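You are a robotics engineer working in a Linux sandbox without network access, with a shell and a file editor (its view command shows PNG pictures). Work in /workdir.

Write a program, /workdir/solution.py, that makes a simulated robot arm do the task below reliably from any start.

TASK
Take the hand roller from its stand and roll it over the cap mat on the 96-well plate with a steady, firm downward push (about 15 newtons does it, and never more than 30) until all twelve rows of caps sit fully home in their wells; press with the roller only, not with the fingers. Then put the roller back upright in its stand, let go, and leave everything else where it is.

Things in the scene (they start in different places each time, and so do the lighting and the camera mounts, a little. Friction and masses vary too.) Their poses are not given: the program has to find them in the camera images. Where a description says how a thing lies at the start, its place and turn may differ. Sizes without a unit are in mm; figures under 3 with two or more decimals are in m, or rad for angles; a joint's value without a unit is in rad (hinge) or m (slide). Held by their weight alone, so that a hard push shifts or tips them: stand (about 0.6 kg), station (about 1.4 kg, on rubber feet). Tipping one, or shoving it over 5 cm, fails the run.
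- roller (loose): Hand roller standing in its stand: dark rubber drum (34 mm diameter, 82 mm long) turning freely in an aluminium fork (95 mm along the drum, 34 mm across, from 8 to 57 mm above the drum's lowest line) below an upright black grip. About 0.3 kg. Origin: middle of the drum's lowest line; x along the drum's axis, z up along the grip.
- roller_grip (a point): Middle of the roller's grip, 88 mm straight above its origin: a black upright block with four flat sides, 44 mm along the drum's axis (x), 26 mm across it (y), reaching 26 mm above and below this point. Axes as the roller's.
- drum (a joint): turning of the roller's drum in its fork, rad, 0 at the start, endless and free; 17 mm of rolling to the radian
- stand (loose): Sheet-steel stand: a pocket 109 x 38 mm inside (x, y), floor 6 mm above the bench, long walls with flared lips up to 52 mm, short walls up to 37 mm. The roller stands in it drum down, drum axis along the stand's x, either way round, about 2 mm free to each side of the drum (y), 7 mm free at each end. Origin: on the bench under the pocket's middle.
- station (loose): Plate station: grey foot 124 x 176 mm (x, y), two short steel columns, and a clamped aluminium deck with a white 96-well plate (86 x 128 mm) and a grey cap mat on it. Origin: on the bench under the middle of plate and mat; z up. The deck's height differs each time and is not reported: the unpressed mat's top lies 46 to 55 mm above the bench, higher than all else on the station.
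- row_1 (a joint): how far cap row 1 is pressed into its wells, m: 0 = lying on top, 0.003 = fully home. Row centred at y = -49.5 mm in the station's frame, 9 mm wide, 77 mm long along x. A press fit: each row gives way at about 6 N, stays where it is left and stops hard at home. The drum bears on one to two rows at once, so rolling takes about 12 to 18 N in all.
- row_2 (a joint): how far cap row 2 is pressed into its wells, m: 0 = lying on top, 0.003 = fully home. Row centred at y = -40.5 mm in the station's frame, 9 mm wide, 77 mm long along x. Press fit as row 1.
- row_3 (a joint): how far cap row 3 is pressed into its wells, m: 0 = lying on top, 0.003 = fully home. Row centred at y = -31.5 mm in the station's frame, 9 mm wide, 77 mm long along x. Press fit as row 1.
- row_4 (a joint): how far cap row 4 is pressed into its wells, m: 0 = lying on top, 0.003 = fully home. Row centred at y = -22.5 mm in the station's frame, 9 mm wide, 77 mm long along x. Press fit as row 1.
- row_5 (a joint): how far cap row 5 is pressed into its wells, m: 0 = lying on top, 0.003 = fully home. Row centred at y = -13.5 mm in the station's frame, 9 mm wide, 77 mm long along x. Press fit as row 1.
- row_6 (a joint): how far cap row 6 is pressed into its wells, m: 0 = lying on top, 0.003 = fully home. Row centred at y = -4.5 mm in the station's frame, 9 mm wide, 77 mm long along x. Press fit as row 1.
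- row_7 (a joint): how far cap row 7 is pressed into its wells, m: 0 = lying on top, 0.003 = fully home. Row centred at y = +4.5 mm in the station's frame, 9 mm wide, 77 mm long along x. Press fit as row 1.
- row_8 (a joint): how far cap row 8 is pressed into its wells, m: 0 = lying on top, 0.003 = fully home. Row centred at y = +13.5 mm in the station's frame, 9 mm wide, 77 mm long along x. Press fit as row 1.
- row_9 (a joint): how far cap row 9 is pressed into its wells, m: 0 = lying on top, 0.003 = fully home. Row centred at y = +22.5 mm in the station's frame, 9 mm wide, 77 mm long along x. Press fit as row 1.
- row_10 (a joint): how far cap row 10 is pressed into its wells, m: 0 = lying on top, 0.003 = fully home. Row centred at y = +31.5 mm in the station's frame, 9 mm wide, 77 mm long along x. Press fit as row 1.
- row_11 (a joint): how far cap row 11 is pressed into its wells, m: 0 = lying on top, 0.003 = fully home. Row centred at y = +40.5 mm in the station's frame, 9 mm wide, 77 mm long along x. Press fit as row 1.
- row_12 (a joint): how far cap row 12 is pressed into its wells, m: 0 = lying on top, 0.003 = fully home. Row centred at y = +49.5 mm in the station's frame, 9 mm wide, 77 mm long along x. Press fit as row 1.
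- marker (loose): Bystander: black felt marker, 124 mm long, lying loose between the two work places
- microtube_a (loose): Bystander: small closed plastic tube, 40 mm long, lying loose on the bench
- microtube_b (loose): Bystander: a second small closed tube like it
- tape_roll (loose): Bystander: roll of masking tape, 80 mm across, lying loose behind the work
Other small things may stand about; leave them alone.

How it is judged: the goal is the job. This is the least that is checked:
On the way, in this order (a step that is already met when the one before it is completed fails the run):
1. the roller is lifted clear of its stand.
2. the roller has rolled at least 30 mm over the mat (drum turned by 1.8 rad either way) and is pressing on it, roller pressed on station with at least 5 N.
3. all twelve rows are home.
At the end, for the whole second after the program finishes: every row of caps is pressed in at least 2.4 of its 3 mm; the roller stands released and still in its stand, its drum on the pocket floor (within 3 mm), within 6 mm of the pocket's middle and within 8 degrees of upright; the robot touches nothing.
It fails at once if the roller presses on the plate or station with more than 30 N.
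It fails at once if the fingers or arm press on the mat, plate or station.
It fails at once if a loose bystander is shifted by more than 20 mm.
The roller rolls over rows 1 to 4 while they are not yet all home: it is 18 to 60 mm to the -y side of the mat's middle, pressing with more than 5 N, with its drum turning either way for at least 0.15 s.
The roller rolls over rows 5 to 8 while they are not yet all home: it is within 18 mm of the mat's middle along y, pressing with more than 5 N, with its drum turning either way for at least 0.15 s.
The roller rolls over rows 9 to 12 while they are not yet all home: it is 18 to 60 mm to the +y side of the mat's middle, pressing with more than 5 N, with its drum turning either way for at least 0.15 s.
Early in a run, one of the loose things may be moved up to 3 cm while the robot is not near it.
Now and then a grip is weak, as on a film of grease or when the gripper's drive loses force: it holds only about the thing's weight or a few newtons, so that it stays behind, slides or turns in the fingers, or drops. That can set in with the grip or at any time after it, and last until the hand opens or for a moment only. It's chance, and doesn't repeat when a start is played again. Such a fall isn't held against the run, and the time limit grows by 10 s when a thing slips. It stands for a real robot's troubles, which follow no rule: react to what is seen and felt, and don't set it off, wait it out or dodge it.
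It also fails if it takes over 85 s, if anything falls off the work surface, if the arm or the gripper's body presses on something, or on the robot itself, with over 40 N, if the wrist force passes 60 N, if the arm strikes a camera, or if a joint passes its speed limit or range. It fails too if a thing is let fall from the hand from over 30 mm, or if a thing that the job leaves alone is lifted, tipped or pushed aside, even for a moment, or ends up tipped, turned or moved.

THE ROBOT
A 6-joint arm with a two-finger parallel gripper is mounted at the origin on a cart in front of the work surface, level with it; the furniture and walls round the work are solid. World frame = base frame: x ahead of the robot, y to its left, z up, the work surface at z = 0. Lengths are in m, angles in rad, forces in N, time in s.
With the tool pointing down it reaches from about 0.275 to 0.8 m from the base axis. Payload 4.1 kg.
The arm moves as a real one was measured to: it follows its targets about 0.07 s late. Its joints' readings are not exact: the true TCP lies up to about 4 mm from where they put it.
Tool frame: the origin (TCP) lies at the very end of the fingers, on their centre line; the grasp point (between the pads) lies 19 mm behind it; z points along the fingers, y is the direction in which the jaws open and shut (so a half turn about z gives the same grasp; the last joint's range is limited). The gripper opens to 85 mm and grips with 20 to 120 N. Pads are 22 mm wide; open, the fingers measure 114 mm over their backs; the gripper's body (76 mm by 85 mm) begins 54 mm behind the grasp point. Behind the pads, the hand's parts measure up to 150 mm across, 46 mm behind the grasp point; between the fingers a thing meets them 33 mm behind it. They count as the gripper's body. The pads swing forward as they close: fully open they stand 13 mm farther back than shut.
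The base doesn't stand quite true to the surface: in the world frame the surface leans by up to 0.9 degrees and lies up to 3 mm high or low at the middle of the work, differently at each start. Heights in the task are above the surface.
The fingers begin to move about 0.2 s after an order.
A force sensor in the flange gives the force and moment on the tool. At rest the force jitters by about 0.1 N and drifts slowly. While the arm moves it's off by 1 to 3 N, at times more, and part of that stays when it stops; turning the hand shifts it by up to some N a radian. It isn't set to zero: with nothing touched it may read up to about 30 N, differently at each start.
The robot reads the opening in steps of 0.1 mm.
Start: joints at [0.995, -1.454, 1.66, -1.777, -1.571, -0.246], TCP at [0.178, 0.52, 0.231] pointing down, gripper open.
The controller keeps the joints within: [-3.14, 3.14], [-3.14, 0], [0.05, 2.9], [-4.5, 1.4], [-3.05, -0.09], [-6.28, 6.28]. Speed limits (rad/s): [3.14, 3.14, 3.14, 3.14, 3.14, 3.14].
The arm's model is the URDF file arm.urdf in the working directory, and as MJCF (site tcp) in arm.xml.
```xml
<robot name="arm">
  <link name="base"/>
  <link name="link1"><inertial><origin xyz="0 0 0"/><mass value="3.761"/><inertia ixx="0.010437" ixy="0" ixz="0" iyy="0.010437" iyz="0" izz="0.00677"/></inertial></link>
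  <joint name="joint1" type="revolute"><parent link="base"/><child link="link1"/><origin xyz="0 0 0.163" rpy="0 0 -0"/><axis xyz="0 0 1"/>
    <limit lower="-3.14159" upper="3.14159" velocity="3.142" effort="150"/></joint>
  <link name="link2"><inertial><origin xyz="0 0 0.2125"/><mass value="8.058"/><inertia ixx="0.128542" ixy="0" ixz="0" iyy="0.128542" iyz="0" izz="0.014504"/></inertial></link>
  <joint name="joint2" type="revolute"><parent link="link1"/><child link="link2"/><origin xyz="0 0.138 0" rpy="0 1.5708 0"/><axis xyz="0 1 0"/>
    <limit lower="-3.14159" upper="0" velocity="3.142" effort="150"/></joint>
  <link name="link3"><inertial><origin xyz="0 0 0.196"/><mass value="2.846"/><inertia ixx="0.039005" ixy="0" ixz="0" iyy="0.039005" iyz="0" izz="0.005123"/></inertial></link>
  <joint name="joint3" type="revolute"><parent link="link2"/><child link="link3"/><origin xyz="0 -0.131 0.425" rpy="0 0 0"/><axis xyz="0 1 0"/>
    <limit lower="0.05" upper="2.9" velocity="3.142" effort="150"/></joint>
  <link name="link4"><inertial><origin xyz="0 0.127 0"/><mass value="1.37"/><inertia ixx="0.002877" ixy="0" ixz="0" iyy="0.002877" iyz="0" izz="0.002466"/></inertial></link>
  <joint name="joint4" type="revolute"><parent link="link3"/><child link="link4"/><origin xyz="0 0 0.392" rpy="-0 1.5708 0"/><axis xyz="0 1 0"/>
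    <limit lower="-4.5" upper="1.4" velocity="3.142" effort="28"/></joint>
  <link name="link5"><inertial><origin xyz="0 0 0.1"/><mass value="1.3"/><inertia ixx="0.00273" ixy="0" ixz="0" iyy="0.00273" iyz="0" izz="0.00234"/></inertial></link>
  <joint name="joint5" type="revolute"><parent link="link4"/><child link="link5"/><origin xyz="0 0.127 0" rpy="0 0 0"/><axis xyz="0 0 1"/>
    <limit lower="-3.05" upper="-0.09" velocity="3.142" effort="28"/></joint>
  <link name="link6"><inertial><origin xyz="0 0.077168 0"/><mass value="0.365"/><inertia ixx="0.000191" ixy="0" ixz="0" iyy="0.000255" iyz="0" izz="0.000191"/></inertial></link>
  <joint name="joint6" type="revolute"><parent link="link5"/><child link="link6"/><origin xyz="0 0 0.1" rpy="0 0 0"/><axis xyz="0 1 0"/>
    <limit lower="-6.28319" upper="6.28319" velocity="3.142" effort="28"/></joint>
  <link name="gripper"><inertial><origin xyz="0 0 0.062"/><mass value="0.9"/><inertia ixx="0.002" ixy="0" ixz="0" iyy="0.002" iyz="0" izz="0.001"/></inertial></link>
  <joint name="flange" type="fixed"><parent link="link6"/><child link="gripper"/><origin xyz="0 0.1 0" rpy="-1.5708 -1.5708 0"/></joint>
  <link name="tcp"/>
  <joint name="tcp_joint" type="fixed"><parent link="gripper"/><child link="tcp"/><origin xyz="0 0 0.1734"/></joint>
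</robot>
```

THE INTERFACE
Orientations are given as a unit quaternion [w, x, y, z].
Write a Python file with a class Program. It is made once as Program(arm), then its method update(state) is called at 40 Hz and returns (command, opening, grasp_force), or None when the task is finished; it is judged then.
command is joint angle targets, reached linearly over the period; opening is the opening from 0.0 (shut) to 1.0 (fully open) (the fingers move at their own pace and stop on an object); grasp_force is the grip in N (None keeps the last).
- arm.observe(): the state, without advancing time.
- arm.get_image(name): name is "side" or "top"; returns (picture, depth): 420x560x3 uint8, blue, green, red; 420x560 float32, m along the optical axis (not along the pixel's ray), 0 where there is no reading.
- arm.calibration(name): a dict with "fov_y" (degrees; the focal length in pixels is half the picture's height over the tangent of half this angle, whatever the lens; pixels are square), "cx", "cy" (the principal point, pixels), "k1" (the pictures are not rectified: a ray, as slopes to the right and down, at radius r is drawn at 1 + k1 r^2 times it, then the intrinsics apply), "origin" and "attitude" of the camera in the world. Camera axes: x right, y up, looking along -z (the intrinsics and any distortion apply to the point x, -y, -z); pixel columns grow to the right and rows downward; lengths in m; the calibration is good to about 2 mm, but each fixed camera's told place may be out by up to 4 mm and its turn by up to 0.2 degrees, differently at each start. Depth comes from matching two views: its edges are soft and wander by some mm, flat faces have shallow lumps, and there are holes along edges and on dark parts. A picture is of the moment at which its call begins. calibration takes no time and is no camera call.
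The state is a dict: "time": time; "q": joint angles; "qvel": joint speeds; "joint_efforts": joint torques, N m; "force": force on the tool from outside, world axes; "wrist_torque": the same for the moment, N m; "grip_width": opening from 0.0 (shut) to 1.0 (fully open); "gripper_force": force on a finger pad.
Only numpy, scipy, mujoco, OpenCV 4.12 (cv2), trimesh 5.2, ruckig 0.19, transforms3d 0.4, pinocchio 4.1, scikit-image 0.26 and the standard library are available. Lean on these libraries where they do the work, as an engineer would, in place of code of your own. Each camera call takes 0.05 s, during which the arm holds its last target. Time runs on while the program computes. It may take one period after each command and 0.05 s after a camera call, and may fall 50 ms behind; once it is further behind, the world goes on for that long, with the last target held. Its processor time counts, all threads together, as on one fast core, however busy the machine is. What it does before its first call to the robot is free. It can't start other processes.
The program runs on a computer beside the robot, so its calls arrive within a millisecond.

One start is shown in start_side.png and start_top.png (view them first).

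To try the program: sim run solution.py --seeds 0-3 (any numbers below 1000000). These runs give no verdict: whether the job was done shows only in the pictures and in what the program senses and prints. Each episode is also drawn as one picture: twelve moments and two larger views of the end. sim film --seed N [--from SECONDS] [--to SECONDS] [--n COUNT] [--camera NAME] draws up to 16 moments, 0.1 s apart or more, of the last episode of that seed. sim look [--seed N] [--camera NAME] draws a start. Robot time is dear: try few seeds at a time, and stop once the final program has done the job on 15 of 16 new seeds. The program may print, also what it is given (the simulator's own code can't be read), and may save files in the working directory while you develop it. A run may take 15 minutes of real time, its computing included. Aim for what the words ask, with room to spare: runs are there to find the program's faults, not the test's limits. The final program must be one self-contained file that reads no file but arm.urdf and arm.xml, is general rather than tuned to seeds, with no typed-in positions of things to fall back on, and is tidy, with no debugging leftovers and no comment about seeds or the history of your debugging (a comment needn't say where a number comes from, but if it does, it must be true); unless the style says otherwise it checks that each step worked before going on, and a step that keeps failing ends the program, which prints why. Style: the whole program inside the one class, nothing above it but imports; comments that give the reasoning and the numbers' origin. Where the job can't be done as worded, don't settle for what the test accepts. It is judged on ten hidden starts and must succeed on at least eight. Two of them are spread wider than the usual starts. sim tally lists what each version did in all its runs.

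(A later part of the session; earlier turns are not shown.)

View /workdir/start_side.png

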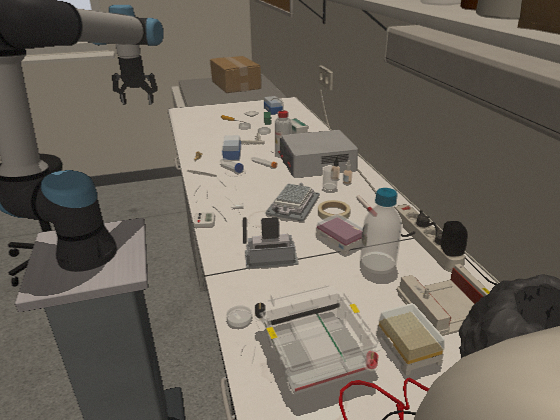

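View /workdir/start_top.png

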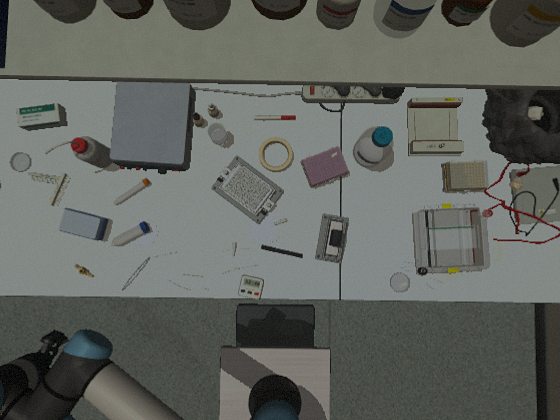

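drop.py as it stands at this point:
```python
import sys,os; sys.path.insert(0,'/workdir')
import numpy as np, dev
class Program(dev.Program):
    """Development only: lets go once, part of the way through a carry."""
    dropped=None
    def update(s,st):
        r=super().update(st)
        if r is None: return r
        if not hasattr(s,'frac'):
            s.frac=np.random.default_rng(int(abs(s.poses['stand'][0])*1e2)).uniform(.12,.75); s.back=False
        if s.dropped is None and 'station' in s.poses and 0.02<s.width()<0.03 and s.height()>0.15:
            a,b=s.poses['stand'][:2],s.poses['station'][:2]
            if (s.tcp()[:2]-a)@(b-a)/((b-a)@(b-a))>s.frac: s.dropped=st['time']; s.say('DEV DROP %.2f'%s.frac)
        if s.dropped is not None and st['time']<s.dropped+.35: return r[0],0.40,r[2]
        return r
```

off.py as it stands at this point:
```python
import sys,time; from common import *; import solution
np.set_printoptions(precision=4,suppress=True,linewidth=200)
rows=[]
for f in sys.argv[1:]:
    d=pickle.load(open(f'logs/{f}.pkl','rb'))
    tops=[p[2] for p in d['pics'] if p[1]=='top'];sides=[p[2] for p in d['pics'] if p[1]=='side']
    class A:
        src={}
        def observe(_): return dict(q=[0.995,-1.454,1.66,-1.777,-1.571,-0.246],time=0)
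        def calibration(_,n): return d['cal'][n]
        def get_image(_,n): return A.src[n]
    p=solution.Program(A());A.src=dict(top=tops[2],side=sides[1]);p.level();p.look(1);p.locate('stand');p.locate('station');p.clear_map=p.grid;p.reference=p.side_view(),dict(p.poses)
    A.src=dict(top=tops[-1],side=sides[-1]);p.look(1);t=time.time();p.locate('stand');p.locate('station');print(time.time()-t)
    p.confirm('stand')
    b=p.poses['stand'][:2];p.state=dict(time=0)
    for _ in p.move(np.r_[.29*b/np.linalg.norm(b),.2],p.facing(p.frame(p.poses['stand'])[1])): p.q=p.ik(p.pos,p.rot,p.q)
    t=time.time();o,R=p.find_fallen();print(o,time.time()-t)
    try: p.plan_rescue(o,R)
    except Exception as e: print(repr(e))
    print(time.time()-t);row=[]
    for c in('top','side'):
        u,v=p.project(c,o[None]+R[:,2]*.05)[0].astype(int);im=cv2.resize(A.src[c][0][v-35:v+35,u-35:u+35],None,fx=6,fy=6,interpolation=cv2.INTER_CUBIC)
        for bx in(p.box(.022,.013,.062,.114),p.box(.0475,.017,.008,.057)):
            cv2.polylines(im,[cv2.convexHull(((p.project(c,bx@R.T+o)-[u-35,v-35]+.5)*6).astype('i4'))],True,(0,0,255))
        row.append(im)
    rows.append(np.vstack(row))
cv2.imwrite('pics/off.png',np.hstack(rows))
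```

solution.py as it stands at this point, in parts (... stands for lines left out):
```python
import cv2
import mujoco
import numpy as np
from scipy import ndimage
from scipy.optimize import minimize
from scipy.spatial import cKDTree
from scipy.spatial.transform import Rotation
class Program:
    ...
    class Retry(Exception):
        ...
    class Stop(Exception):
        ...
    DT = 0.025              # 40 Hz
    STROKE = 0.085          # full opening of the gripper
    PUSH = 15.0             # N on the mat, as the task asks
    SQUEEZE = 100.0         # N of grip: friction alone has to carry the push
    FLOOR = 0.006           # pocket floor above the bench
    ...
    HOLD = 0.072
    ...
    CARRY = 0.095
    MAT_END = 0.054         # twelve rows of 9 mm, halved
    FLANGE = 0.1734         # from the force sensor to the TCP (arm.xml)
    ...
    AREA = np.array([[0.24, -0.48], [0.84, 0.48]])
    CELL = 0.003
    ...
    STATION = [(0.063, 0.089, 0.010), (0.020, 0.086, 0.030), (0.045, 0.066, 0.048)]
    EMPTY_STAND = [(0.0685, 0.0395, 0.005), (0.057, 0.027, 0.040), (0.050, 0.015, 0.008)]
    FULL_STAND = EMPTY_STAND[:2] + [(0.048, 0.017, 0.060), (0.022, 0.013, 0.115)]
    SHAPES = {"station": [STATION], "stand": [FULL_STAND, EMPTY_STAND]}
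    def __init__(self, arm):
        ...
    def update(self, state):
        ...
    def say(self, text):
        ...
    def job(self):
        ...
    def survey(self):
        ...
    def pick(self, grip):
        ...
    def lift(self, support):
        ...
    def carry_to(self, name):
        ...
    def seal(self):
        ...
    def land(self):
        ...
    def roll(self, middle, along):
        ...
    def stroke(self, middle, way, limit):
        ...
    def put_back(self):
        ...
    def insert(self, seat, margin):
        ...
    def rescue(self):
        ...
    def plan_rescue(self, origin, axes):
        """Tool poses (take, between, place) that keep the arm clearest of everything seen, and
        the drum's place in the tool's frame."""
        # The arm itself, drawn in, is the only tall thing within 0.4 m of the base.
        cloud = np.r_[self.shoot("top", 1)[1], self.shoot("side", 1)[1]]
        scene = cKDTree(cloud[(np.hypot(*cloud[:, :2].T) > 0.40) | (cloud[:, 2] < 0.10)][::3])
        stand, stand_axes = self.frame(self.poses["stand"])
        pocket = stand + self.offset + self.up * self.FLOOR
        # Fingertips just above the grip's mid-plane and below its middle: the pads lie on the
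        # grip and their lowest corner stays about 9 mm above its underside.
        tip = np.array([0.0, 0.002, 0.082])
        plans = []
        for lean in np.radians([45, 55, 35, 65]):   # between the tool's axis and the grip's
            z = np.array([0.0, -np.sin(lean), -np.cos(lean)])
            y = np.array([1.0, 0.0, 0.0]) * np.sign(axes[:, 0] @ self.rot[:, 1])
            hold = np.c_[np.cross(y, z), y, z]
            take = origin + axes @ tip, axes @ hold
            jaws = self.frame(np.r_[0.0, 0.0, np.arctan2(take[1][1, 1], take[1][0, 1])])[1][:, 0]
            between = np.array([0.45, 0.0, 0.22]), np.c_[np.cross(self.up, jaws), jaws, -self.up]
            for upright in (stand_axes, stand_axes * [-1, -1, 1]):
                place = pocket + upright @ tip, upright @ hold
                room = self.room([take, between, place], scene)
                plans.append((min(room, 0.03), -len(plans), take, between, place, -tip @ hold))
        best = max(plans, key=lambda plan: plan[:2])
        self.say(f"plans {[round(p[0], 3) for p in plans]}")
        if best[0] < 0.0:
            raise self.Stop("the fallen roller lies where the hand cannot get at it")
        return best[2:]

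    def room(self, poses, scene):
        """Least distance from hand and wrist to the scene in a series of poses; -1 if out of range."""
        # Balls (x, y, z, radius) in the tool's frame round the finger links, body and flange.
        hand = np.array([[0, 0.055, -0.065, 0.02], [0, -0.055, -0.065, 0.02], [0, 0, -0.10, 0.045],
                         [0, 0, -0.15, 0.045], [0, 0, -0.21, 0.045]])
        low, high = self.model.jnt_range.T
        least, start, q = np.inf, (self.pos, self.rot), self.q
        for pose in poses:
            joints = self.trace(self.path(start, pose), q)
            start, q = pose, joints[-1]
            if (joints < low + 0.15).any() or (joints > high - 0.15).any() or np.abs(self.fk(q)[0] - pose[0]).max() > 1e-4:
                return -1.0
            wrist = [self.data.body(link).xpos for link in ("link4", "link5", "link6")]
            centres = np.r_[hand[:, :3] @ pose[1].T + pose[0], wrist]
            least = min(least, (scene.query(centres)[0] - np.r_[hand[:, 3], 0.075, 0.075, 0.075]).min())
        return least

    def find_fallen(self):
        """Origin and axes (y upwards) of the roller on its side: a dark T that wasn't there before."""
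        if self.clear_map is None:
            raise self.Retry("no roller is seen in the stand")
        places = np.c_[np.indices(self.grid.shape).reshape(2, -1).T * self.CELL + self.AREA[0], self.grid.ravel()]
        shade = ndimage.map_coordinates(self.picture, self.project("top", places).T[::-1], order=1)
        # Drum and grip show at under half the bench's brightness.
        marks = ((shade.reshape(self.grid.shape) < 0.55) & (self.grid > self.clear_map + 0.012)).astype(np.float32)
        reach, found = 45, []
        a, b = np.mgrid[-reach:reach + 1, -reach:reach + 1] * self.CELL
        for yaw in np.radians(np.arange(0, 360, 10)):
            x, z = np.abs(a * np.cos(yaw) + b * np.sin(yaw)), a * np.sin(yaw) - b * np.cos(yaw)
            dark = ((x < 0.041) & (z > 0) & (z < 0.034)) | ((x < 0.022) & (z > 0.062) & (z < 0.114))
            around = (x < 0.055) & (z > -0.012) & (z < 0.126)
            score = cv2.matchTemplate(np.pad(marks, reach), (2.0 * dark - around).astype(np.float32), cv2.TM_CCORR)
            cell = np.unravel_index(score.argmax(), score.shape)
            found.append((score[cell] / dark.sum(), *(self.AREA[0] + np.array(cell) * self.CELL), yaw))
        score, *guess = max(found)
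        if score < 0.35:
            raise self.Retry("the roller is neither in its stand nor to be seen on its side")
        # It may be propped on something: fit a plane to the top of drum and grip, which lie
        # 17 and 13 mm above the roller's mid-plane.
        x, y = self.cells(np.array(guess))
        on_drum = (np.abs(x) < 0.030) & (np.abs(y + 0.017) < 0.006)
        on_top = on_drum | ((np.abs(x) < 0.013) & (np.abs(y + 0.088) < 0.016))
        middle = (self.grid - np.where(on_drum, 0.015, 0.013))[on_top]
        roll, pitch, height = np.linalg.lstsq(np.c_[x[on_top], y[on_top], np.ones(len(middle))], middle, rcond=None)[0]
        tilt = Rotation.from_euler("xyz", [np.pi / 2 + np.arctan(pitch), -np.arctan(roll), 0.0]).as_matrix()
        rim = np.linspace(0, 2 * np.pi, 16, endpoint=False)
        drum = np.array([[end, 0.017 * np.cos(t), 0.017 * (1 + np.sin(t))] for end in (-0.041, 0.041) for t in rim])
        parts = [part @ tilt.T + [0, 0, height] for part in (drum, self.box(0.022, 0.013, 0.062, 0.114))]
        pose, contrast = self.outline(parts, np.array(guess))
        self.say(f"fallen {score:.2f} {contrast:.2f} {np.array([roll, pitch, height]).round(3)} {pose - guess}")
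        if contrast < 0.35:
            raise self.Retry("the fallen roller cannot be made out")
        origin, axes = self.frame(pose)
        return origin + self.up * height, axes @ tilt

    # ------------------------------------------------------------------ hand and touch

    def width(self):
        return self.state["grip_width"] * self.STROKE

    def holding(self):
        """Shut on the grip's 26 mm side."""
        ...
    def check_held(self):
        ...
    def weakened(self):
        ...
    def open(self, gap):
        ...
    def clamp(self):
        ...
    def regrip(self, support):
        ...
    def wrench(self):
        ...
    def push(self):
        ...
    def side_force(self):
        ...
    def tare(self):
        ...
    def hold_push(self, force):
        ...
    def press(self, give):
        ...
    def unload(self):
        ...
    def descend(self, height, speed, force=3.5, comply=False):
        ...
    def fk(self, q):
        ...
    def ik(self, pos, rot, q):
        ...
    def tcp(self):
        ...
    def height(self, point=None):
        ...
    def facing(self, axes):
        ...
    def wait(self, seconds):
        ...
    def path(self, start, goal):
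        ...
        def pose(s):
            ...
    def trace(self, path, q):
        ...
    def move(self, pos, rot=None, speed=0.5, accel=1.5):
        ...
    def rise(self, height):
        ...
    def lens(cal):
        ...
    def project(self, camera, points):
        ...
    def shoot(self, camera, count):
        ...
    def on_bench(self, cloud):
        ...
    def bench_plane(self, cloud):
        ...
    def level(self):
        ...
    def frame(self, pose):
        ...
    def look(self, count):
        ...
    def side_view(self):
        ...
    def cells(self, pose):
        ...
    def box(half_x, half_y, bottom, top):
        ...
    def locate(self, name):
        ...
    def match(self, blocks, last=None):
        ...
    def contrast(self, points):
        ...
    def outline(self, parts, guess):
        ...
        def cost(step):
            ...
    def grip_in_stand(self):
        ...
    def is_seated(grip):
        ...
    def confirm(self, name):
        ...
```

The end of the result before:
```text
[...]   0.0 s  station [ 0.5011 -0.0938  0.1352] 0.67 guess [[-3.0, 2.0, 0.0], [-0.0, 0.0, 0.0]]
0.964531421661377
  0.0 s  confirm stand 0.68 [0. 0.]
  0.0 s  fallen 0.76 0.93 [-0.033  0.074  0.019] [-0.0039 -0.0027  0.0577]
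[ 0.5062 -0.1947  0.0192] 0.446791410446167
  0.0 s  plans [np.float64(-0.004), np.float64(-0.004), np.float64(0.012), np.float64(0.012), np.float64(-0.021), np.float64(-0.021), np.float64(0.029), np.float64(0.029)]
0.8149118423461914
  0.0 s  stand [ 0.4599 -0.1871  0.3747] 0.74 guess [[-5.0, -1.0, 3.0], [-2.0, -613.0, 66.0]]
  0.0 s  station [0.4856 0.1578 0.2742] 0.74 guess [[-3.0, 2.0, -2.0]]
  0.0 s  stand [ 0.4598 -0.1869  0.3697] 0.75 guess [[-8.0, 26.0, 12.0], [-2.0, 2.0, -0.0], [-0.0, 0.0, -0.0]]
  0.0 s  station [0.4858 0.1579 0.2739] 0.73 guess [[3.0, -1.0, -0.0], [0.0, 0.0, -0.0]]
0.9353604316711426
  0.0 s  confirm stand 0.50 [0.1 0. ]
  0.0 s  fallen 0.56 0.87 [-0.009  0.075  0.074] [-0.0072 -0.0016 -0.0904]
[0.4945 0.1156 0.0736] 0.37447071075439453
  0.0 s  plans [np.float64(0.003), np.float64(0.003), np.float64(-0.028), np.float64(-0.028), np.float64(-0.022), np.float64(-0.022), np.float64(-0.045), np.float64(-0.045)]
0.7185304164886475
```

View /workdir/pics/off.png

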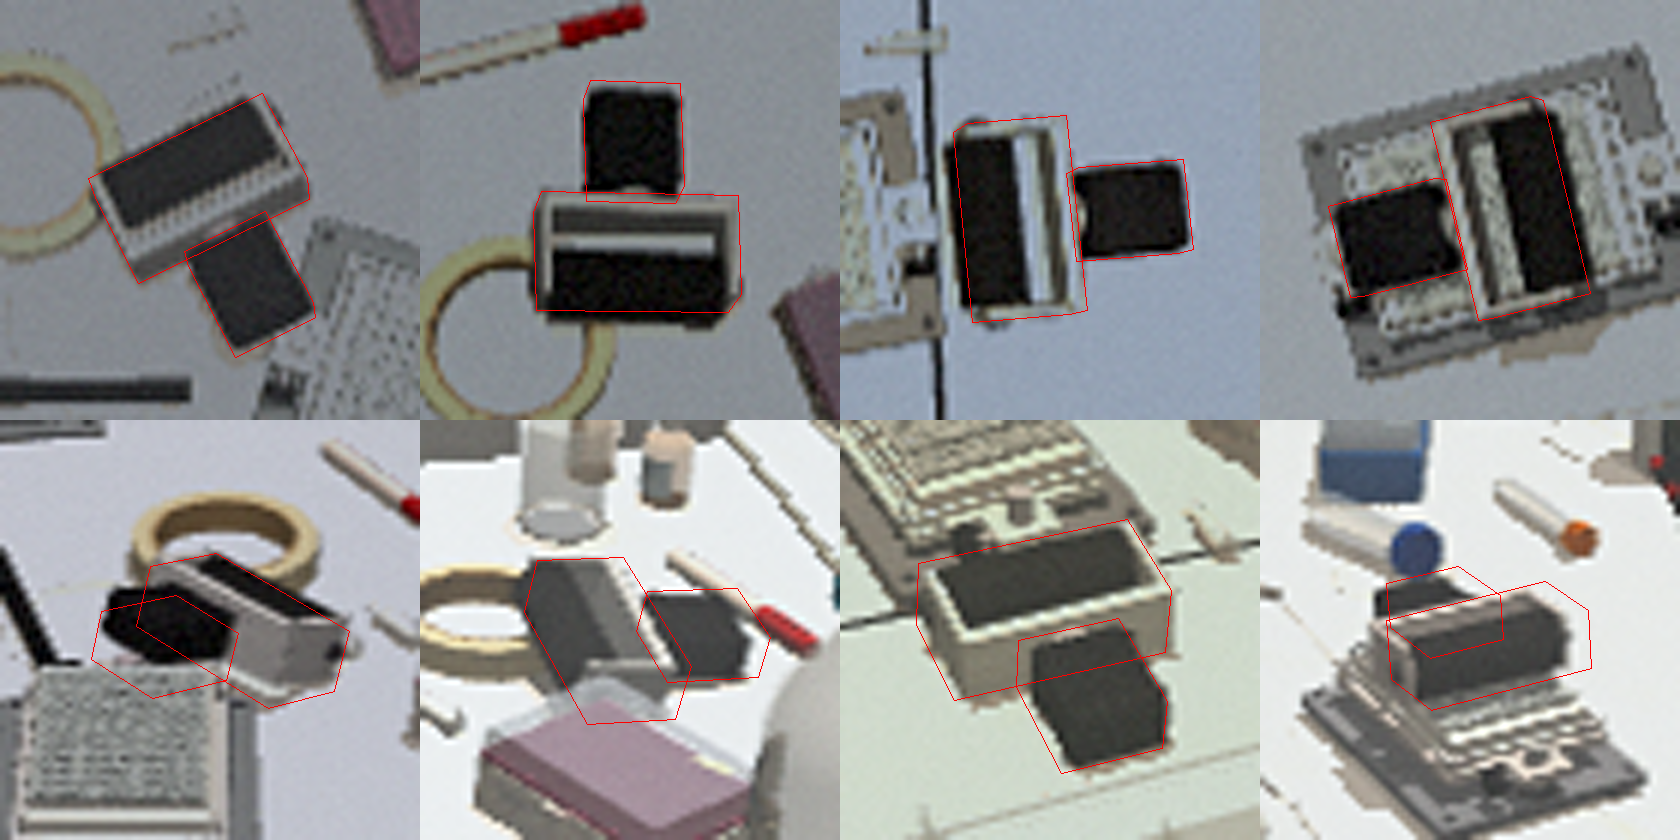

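```bash
cd /workdir; python3 - <<'E'
s=open('solution.py').read()
def rep(a,b,new):
    global s
    i=s.index(a);j=s.index(b,i) if b else len(s); s=s[:i]+new+s[j:]
def sub(a,b):
    global s
    assert s.count(a)==1,(a,s.count(a)); s=s.replace(a,b)
sub("[45, 55, 35, 65]","[45, 55, 65, 35, 80]")
sub("[round(p[0], 3) for p in plans]","np.round([p[0] for p in plans], 3)")
rep("        score, *guess = max(found)","    # ------------------------------------------------------------------ hand and",'''        score, *pose = max(found)
        if score < 0.35:
            raise self.Retry("the roller is neither in its stand nor to be seen on its side")
        rim = np.linspace(0, 2 * np.pi, 16, endpoint=False)
        drum = np.array([[end, 0.017 * np.cos(t), 0.017 * (1 + np.sin(t))] for end in (-0.041, 0.041) for t in rim])
        pose = np.array(pose)
        for _ in range(2):
            # It may be propped on something: fit a plane under the tops of drum and grip. The
            # grip's is 13 mm above the mid-plane, the drum's about 15 once the depth has blurred it.
            x, y = self.cells(pose)
            on_drum = (np.abs(x) < 0.030) & (np.abs(y + 0.017) < 0.006)
            on_top = on_drum | ((np.abs(x) < 0.013) & (np.abs(y + 0.088) < 0.016))
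            middle = (self.grid - np.where(on_drum, 0.015, 0.013))[on_top]
            rows = np.c_[x[on_top], y[on_top], np.ones(len(middle))]
            roll, pitch, height = np.linalg.lstsq(rows, middle, rcond=None)[0]
            tilt = Rotation.from_euler("xyz", [np.pi / 2 + np.arctan(pitch), -np.arctan(roll), 0.0]).as_matrix()
            parts = [part @ tilt.T + [0, 0, height] for part in (drum, self.box(0.022, 0.013, 0.062, 0.114))]
            pose, contrast = self.outline(parts, pose)
        self.say(f"fallen {score:.2f} {contrast:.2f} {np.array([roll, pitch, height]).round(3)}")
        if contrast < 0.35:
            raise self.Retry("the fallen roller cannot be made out")
        origin, axes = self.frame(pose)
        return origin + self.up * height, axes @ tilt

''')
open('solution.py','w').write(s)
open('sol_dbg.py','w').write(s.replace("            least = min(least, (scene","            dd,ii=scene.query(centres);cc=dd-np.r_[hand[:,3],.075,.075,.075];k=cc.argmin();d8=scene.query(centres,8)[0][:,-1]-dd\n            if cc[k]<.03: print('     ',k,centres[k],scene.data[ii[k]],cc[k].round(3),d8[k].round(3))\n            least = min(least, (scene"))
E
sed 's/import solution/import sol_dbg as solution/' off.py > off2.py; OMP_NUM_THREADS=1 python3 off2.py 353837 a28527 9dc7c3 d5113f | grep -v guess | uniq
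```

```text
0.9048938751220703
  0.0 s  confirm stand 0.76 [-0. -0.]
  0.0 s  fallen 0.77 0.87 [-0.046 -0.25   0.014]
[0.5924 0.0102 0.0141] 0.6039209365844727
      0 [ 0.5208 -0.0943  0.0894] [ 0.5113 -0.0963  0.0602] 0.011 0.004
      0 [ 0.53   -0.0898  0.0943] [ 0.5113 -0.0963  0.0602] 0.019 0.003
      2 [ 0.5092 -0.0408  0.1345] [ 0.5056 -0.0436  0.0664] 0.023 0.004
      0 [ 0.5125 -0.0983  0.0828] [ 0.5095 -0.1026  0.061 ] 0.002 0.002
      2 [ 0.5323 -0.0287  0.136 ] [ 0.513  -0.0382  0.0653] 0.029 0.002
      7 [0.5364 0.5634 0.1372] [0.5253 0.561  0.0709] -0.008 0.008
      2 [ 0.5323 -0.0287  0.136 ] [ 0.513  -0.0382  0.0653] 0.029 0.002
  0.0 s  plans [ 0.011  0.011  0.019  0.019  0.023  0.023  0.002  0.002 -0.008 -1.   ]
1.0425870418548584
0.9197149276733398
  0.0 s  confirm stand 0.52 [0. 0.]
  0.0 s  fallen 0.70 0.79 [0.154 0.101 0.03 ]
[0.6888 0.0025 0.0316] 0.6073102951049805
      7 [ 0.8423 -0.0399  0.2866] [0.8149 0.0129 0.3317] -0.0 0.06
      7 [ 0.558  -0.5432  0.1287] [ 0.5654 -0.529   0.0635] -0.008 0.002
  0.0 s  plans [-1.    -1.    -1.    -1.    -1.    -1.    -1.    -1.    -1.    -0.008]
Stop('the fallen roller lies where the hand cannot get at it')
0.878699779510498
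0.9108245372772217
  0.0 s  confirm stand 0.68 [0. 0.]
  0.0 s  fallen 0.76 0.92 [-0.095  0.085  0.019]
[ 0.5063 -0.1948  0.02  ] 0.60662841796875
      2 [ 0.5221 -0.3523  0.0796] [ 0.535  -0.3739  0.0506] -0.007 0.003
      2 [ 0.5226 -0.3399  0.0918] [ 0.535  -0.3739  0.0506] 0.01 0.003
      2 [ 0.5226 -0.3255  0.1017] [ 0.535  -0.3739  0.0506] 0.026 0.003
      2 [ 0.5213 -0.3624  0.0654] [ 0.5255 -0.3737  0.0472] -0.023 0.005
      7 [0.5514 0.5078 0.1344] [0.5126 0.5182 0.0595] 0.01 0.004
  0.0 s  plans [-0.007 -0.007  0.01   0.01   0.026  0.026 -0.023 -0.023  0.01  -1.   ]
1.010122299194336
0.9109280109405518
  0.0 s  confirm stand 0.50 [0.1 0. ]
  0.0 s  fallen 0.56 0.87 [-0.021  0.071  0.073]
[0.4944 0.1156 0.073 ] 0.6217043399810791
      6 [0.3356 0.3464 0.2759] [0.3302 0.2726 0.2948] 0.001 0.113
      6 [0.3388 0.3171 0.2964] [0.3302 0.2726 0.2948] -0.03 0.16
      6 [0.3447 0.285  0.3142] [0.3302 0.2726 0.2948] -0.048 0.212
      6 [0.3368 0.3732 0.2542] [0.342  0.4228 0.2335] -0.021 0.15
      6 [0.3571 0.2329 0.3333] [0.3302 0.2726 0.2948] -0.014 0.213
      7 [ 0.559  -0.4394  0.1367] [ 0.5587 -0.4301  0.0671] -0.005 0.002
  0.0 s  plans [ 0.001  0.001 -0.03  -0.03  -0.048 -0.048 -0.021 -0.021 -1.    -0.014]
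1.0081684589385986
```

```bash
cd /workdir; python3 - <<'E'
s=open('solution.py').read()
s=s.replace('''            least = min(least, (scene.query(centres)[0] - np.r_[hand[:, 3], 0.075, 0.075, 0.075]).min())''','''            distances = scene.query(centres, 5)[0][:, -1]   # the fifth nearest: single points may be strays
            least = min(least, (distances - np.r_[hand[:, 3], 0.075, 0.075, 0.06]).min())''')
open('solution.py','w').write(s)
E
time sim run drop.py --seeds 6-9 | grep -v guess
```

```text
seed 6: ran (63.58 s, 3.32 s of it while the program computed)
  peaks (forces smoothed over 0.04 s; joint_speed as a share of its limit): {'wrist_N': 14.8, 'joint_speed': 0.57}
  printed:
      1.8 s  grip [-0.2 -0.5] 0.91
      3.8 s  confirm stand 0.92 [0. 0.]
      8.5 s  roller lifted
      9.2 s  DEV DROP 0.35
     10.4 s  the roller has left the fingers: looking again
     11.6 s  fallen 0.72 0.86 [ 0.003 -0.294  0.012]
     11.6 s  the roller lies at [0.586 0.019 0.012]
     11.6 s  plans [ 0.021  0.021  0.026  0.026  0.029  0.029  0.013  0.013  0.014 -1.   ]
     24.3 s  in the stand, +3.4 mm from the height expected
     27.9 s  grip [-0.  5.] 0.94
     30.0 s  confirm stand 0.92 [0. 0.]
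     34.7 s  roller lifted
     36.6 s  confirm station 0.72 [-0. -0.]
     38.7 s  on the mat, +1.2 mm from the height expected
     48.9 s  mat's ends felt at 52.9 and -54.4 mm
     53.3 s  checking pass: largest bump 0.37 N
     55.9 s  confirm stand 0.72 [0. 0.]
     59.2 s  in the stand, +0.1 mm from the height expected
     61.6 s  grip [-0.6 -1.8] 0.91
     61.6 s  done: mat sealed, roller standing in its stand
    /workdir/logs/a4ccb6.pkl
seed 7: ran (15.88 s, 2.48 s of it while the program computed)
  peaks (forces smoothed over 0.04 s; joint_speed as a share of its limit): {'wrist_N': 15.97, 'joint_speed': 0.57}
  printed:
      2.8 s  grip [ 0.3 -0.4] 0.94
      5.0 s  confirm stand 0.93 [0. 0.]
      9.8 s  roller lifted
     10.5 s  DEV DROP 0.36
     11.6 s  the roller has left the fingers: looking again
     13.3 s  fallen 0.70 0.76 [0.23  0.128 0.03 ]
     13.3 s  the roller lies at [ 0.693 -0.002  0.031]
     13.3 s  plans [-1.    -1.    -1.    -1.    -1.    -1.    -1.    -1.    -1.    -0.001]
     13.3 s  stopped: the fallen roller lies where the hand cannot get at it
    /workdir/logs/edf35b.pkl
seed 8: ran (28.32 s, 2.42 s of it while the program computed)
  peaks (forces smoothed over 0.04 s; joint_speed as a share of its limit): {'wrist_N': 16.59, 'joint_speed': 0.48}
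  printed:
      1.9 s  grip [ 0.  -0.6] 0.93
      4.2 s  confirm stand 0.94 [0. 0.]
      8.9 s  roller lifted
      9.6 s  DEV DROP 0.51
     10.5 s  the roller has left the fingers: looking again
     11.6 s  fallen 0.76 0.62 [-0.331  0.577  0.063]
     11.6 s  the roller lies at [ 0.544 -0.151  0.063]
     11.6 s  plans [-0.034 -0.034  0.001  0.001  0.023  0.023 -0.051 -0.051  0.029 -1.   ]
     27.0 s  in the stand, +30.8 mm from the height expected
     27.0 s  stopped: the fallen roller will not go into its stand
    /workdir/logs/3b4490.pkl
seed 9: ran (69.84 s, 3.74 s of it while the program computed)
  peaks (forces smoothed over 0.04 s; joint_speed as a share of its limit): {'wrist_N': 15.39, 'joint_speed': 0.62}
  printed:
      2.6 s  grip [ 0.8 -0.5] 0.92
      4.7 s  confirm stand 0.95 [0. 0.]
      9.4 s  roller lifted
     10.3 s  DEV DROP 0.69
     11.0 s  the roller has left the fingers: looking again
     12.2 s  fallen 0.59 0.68 [0.495 0.277 0.052]
     12.2 s  the roller lies at [0.504 0.234 0.052]
     12.2 s  plans [-0.002 -0.002  0.006  0.006  0.014  0.014 -0.008 -0.008 -1.     0.013]
     32.0 s  in the stand, -2.2 mm from the height expected
     37.0 s  grip [ 5.6 -4.6] 0.94
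     39.0 s  confirm stand 0.94 [0. 0.]
     43.7 s  roller lifted
     45.3 s  confirm station 0.78 [-0.  0.]
     47.9 s  on the mat, -3.0 mm from the height expected
     55.9 s  mat's ends felt at 53.4 and -52.9 mm
     60.3 s  checking pass: largest bump 0.26 N
     62.2 s  confirm stand 0.53 [0. 0.]
     65.7 s  in the stand, -1.4 mm from the height expected
     67.9 s  grip [-0.4  1.2] 0.88
     67.9 s  done: mat sealed, roller standing in its stand
    /workdir/logs/d5bcad.pkl
seed 6 drawn, picture: /workdir/pics/film_36_6.png
seed 7 drawn, picture: /workdir/pics/film_36_7.png
seed 8 drawn, picture: /workdir/pics/film_36_8.png
seed 9 drawn, picture: /workdir/pics/film_36_9.png
4 run

real	5m1.016s
user	0m0.037s
sys	0m0.020s
```

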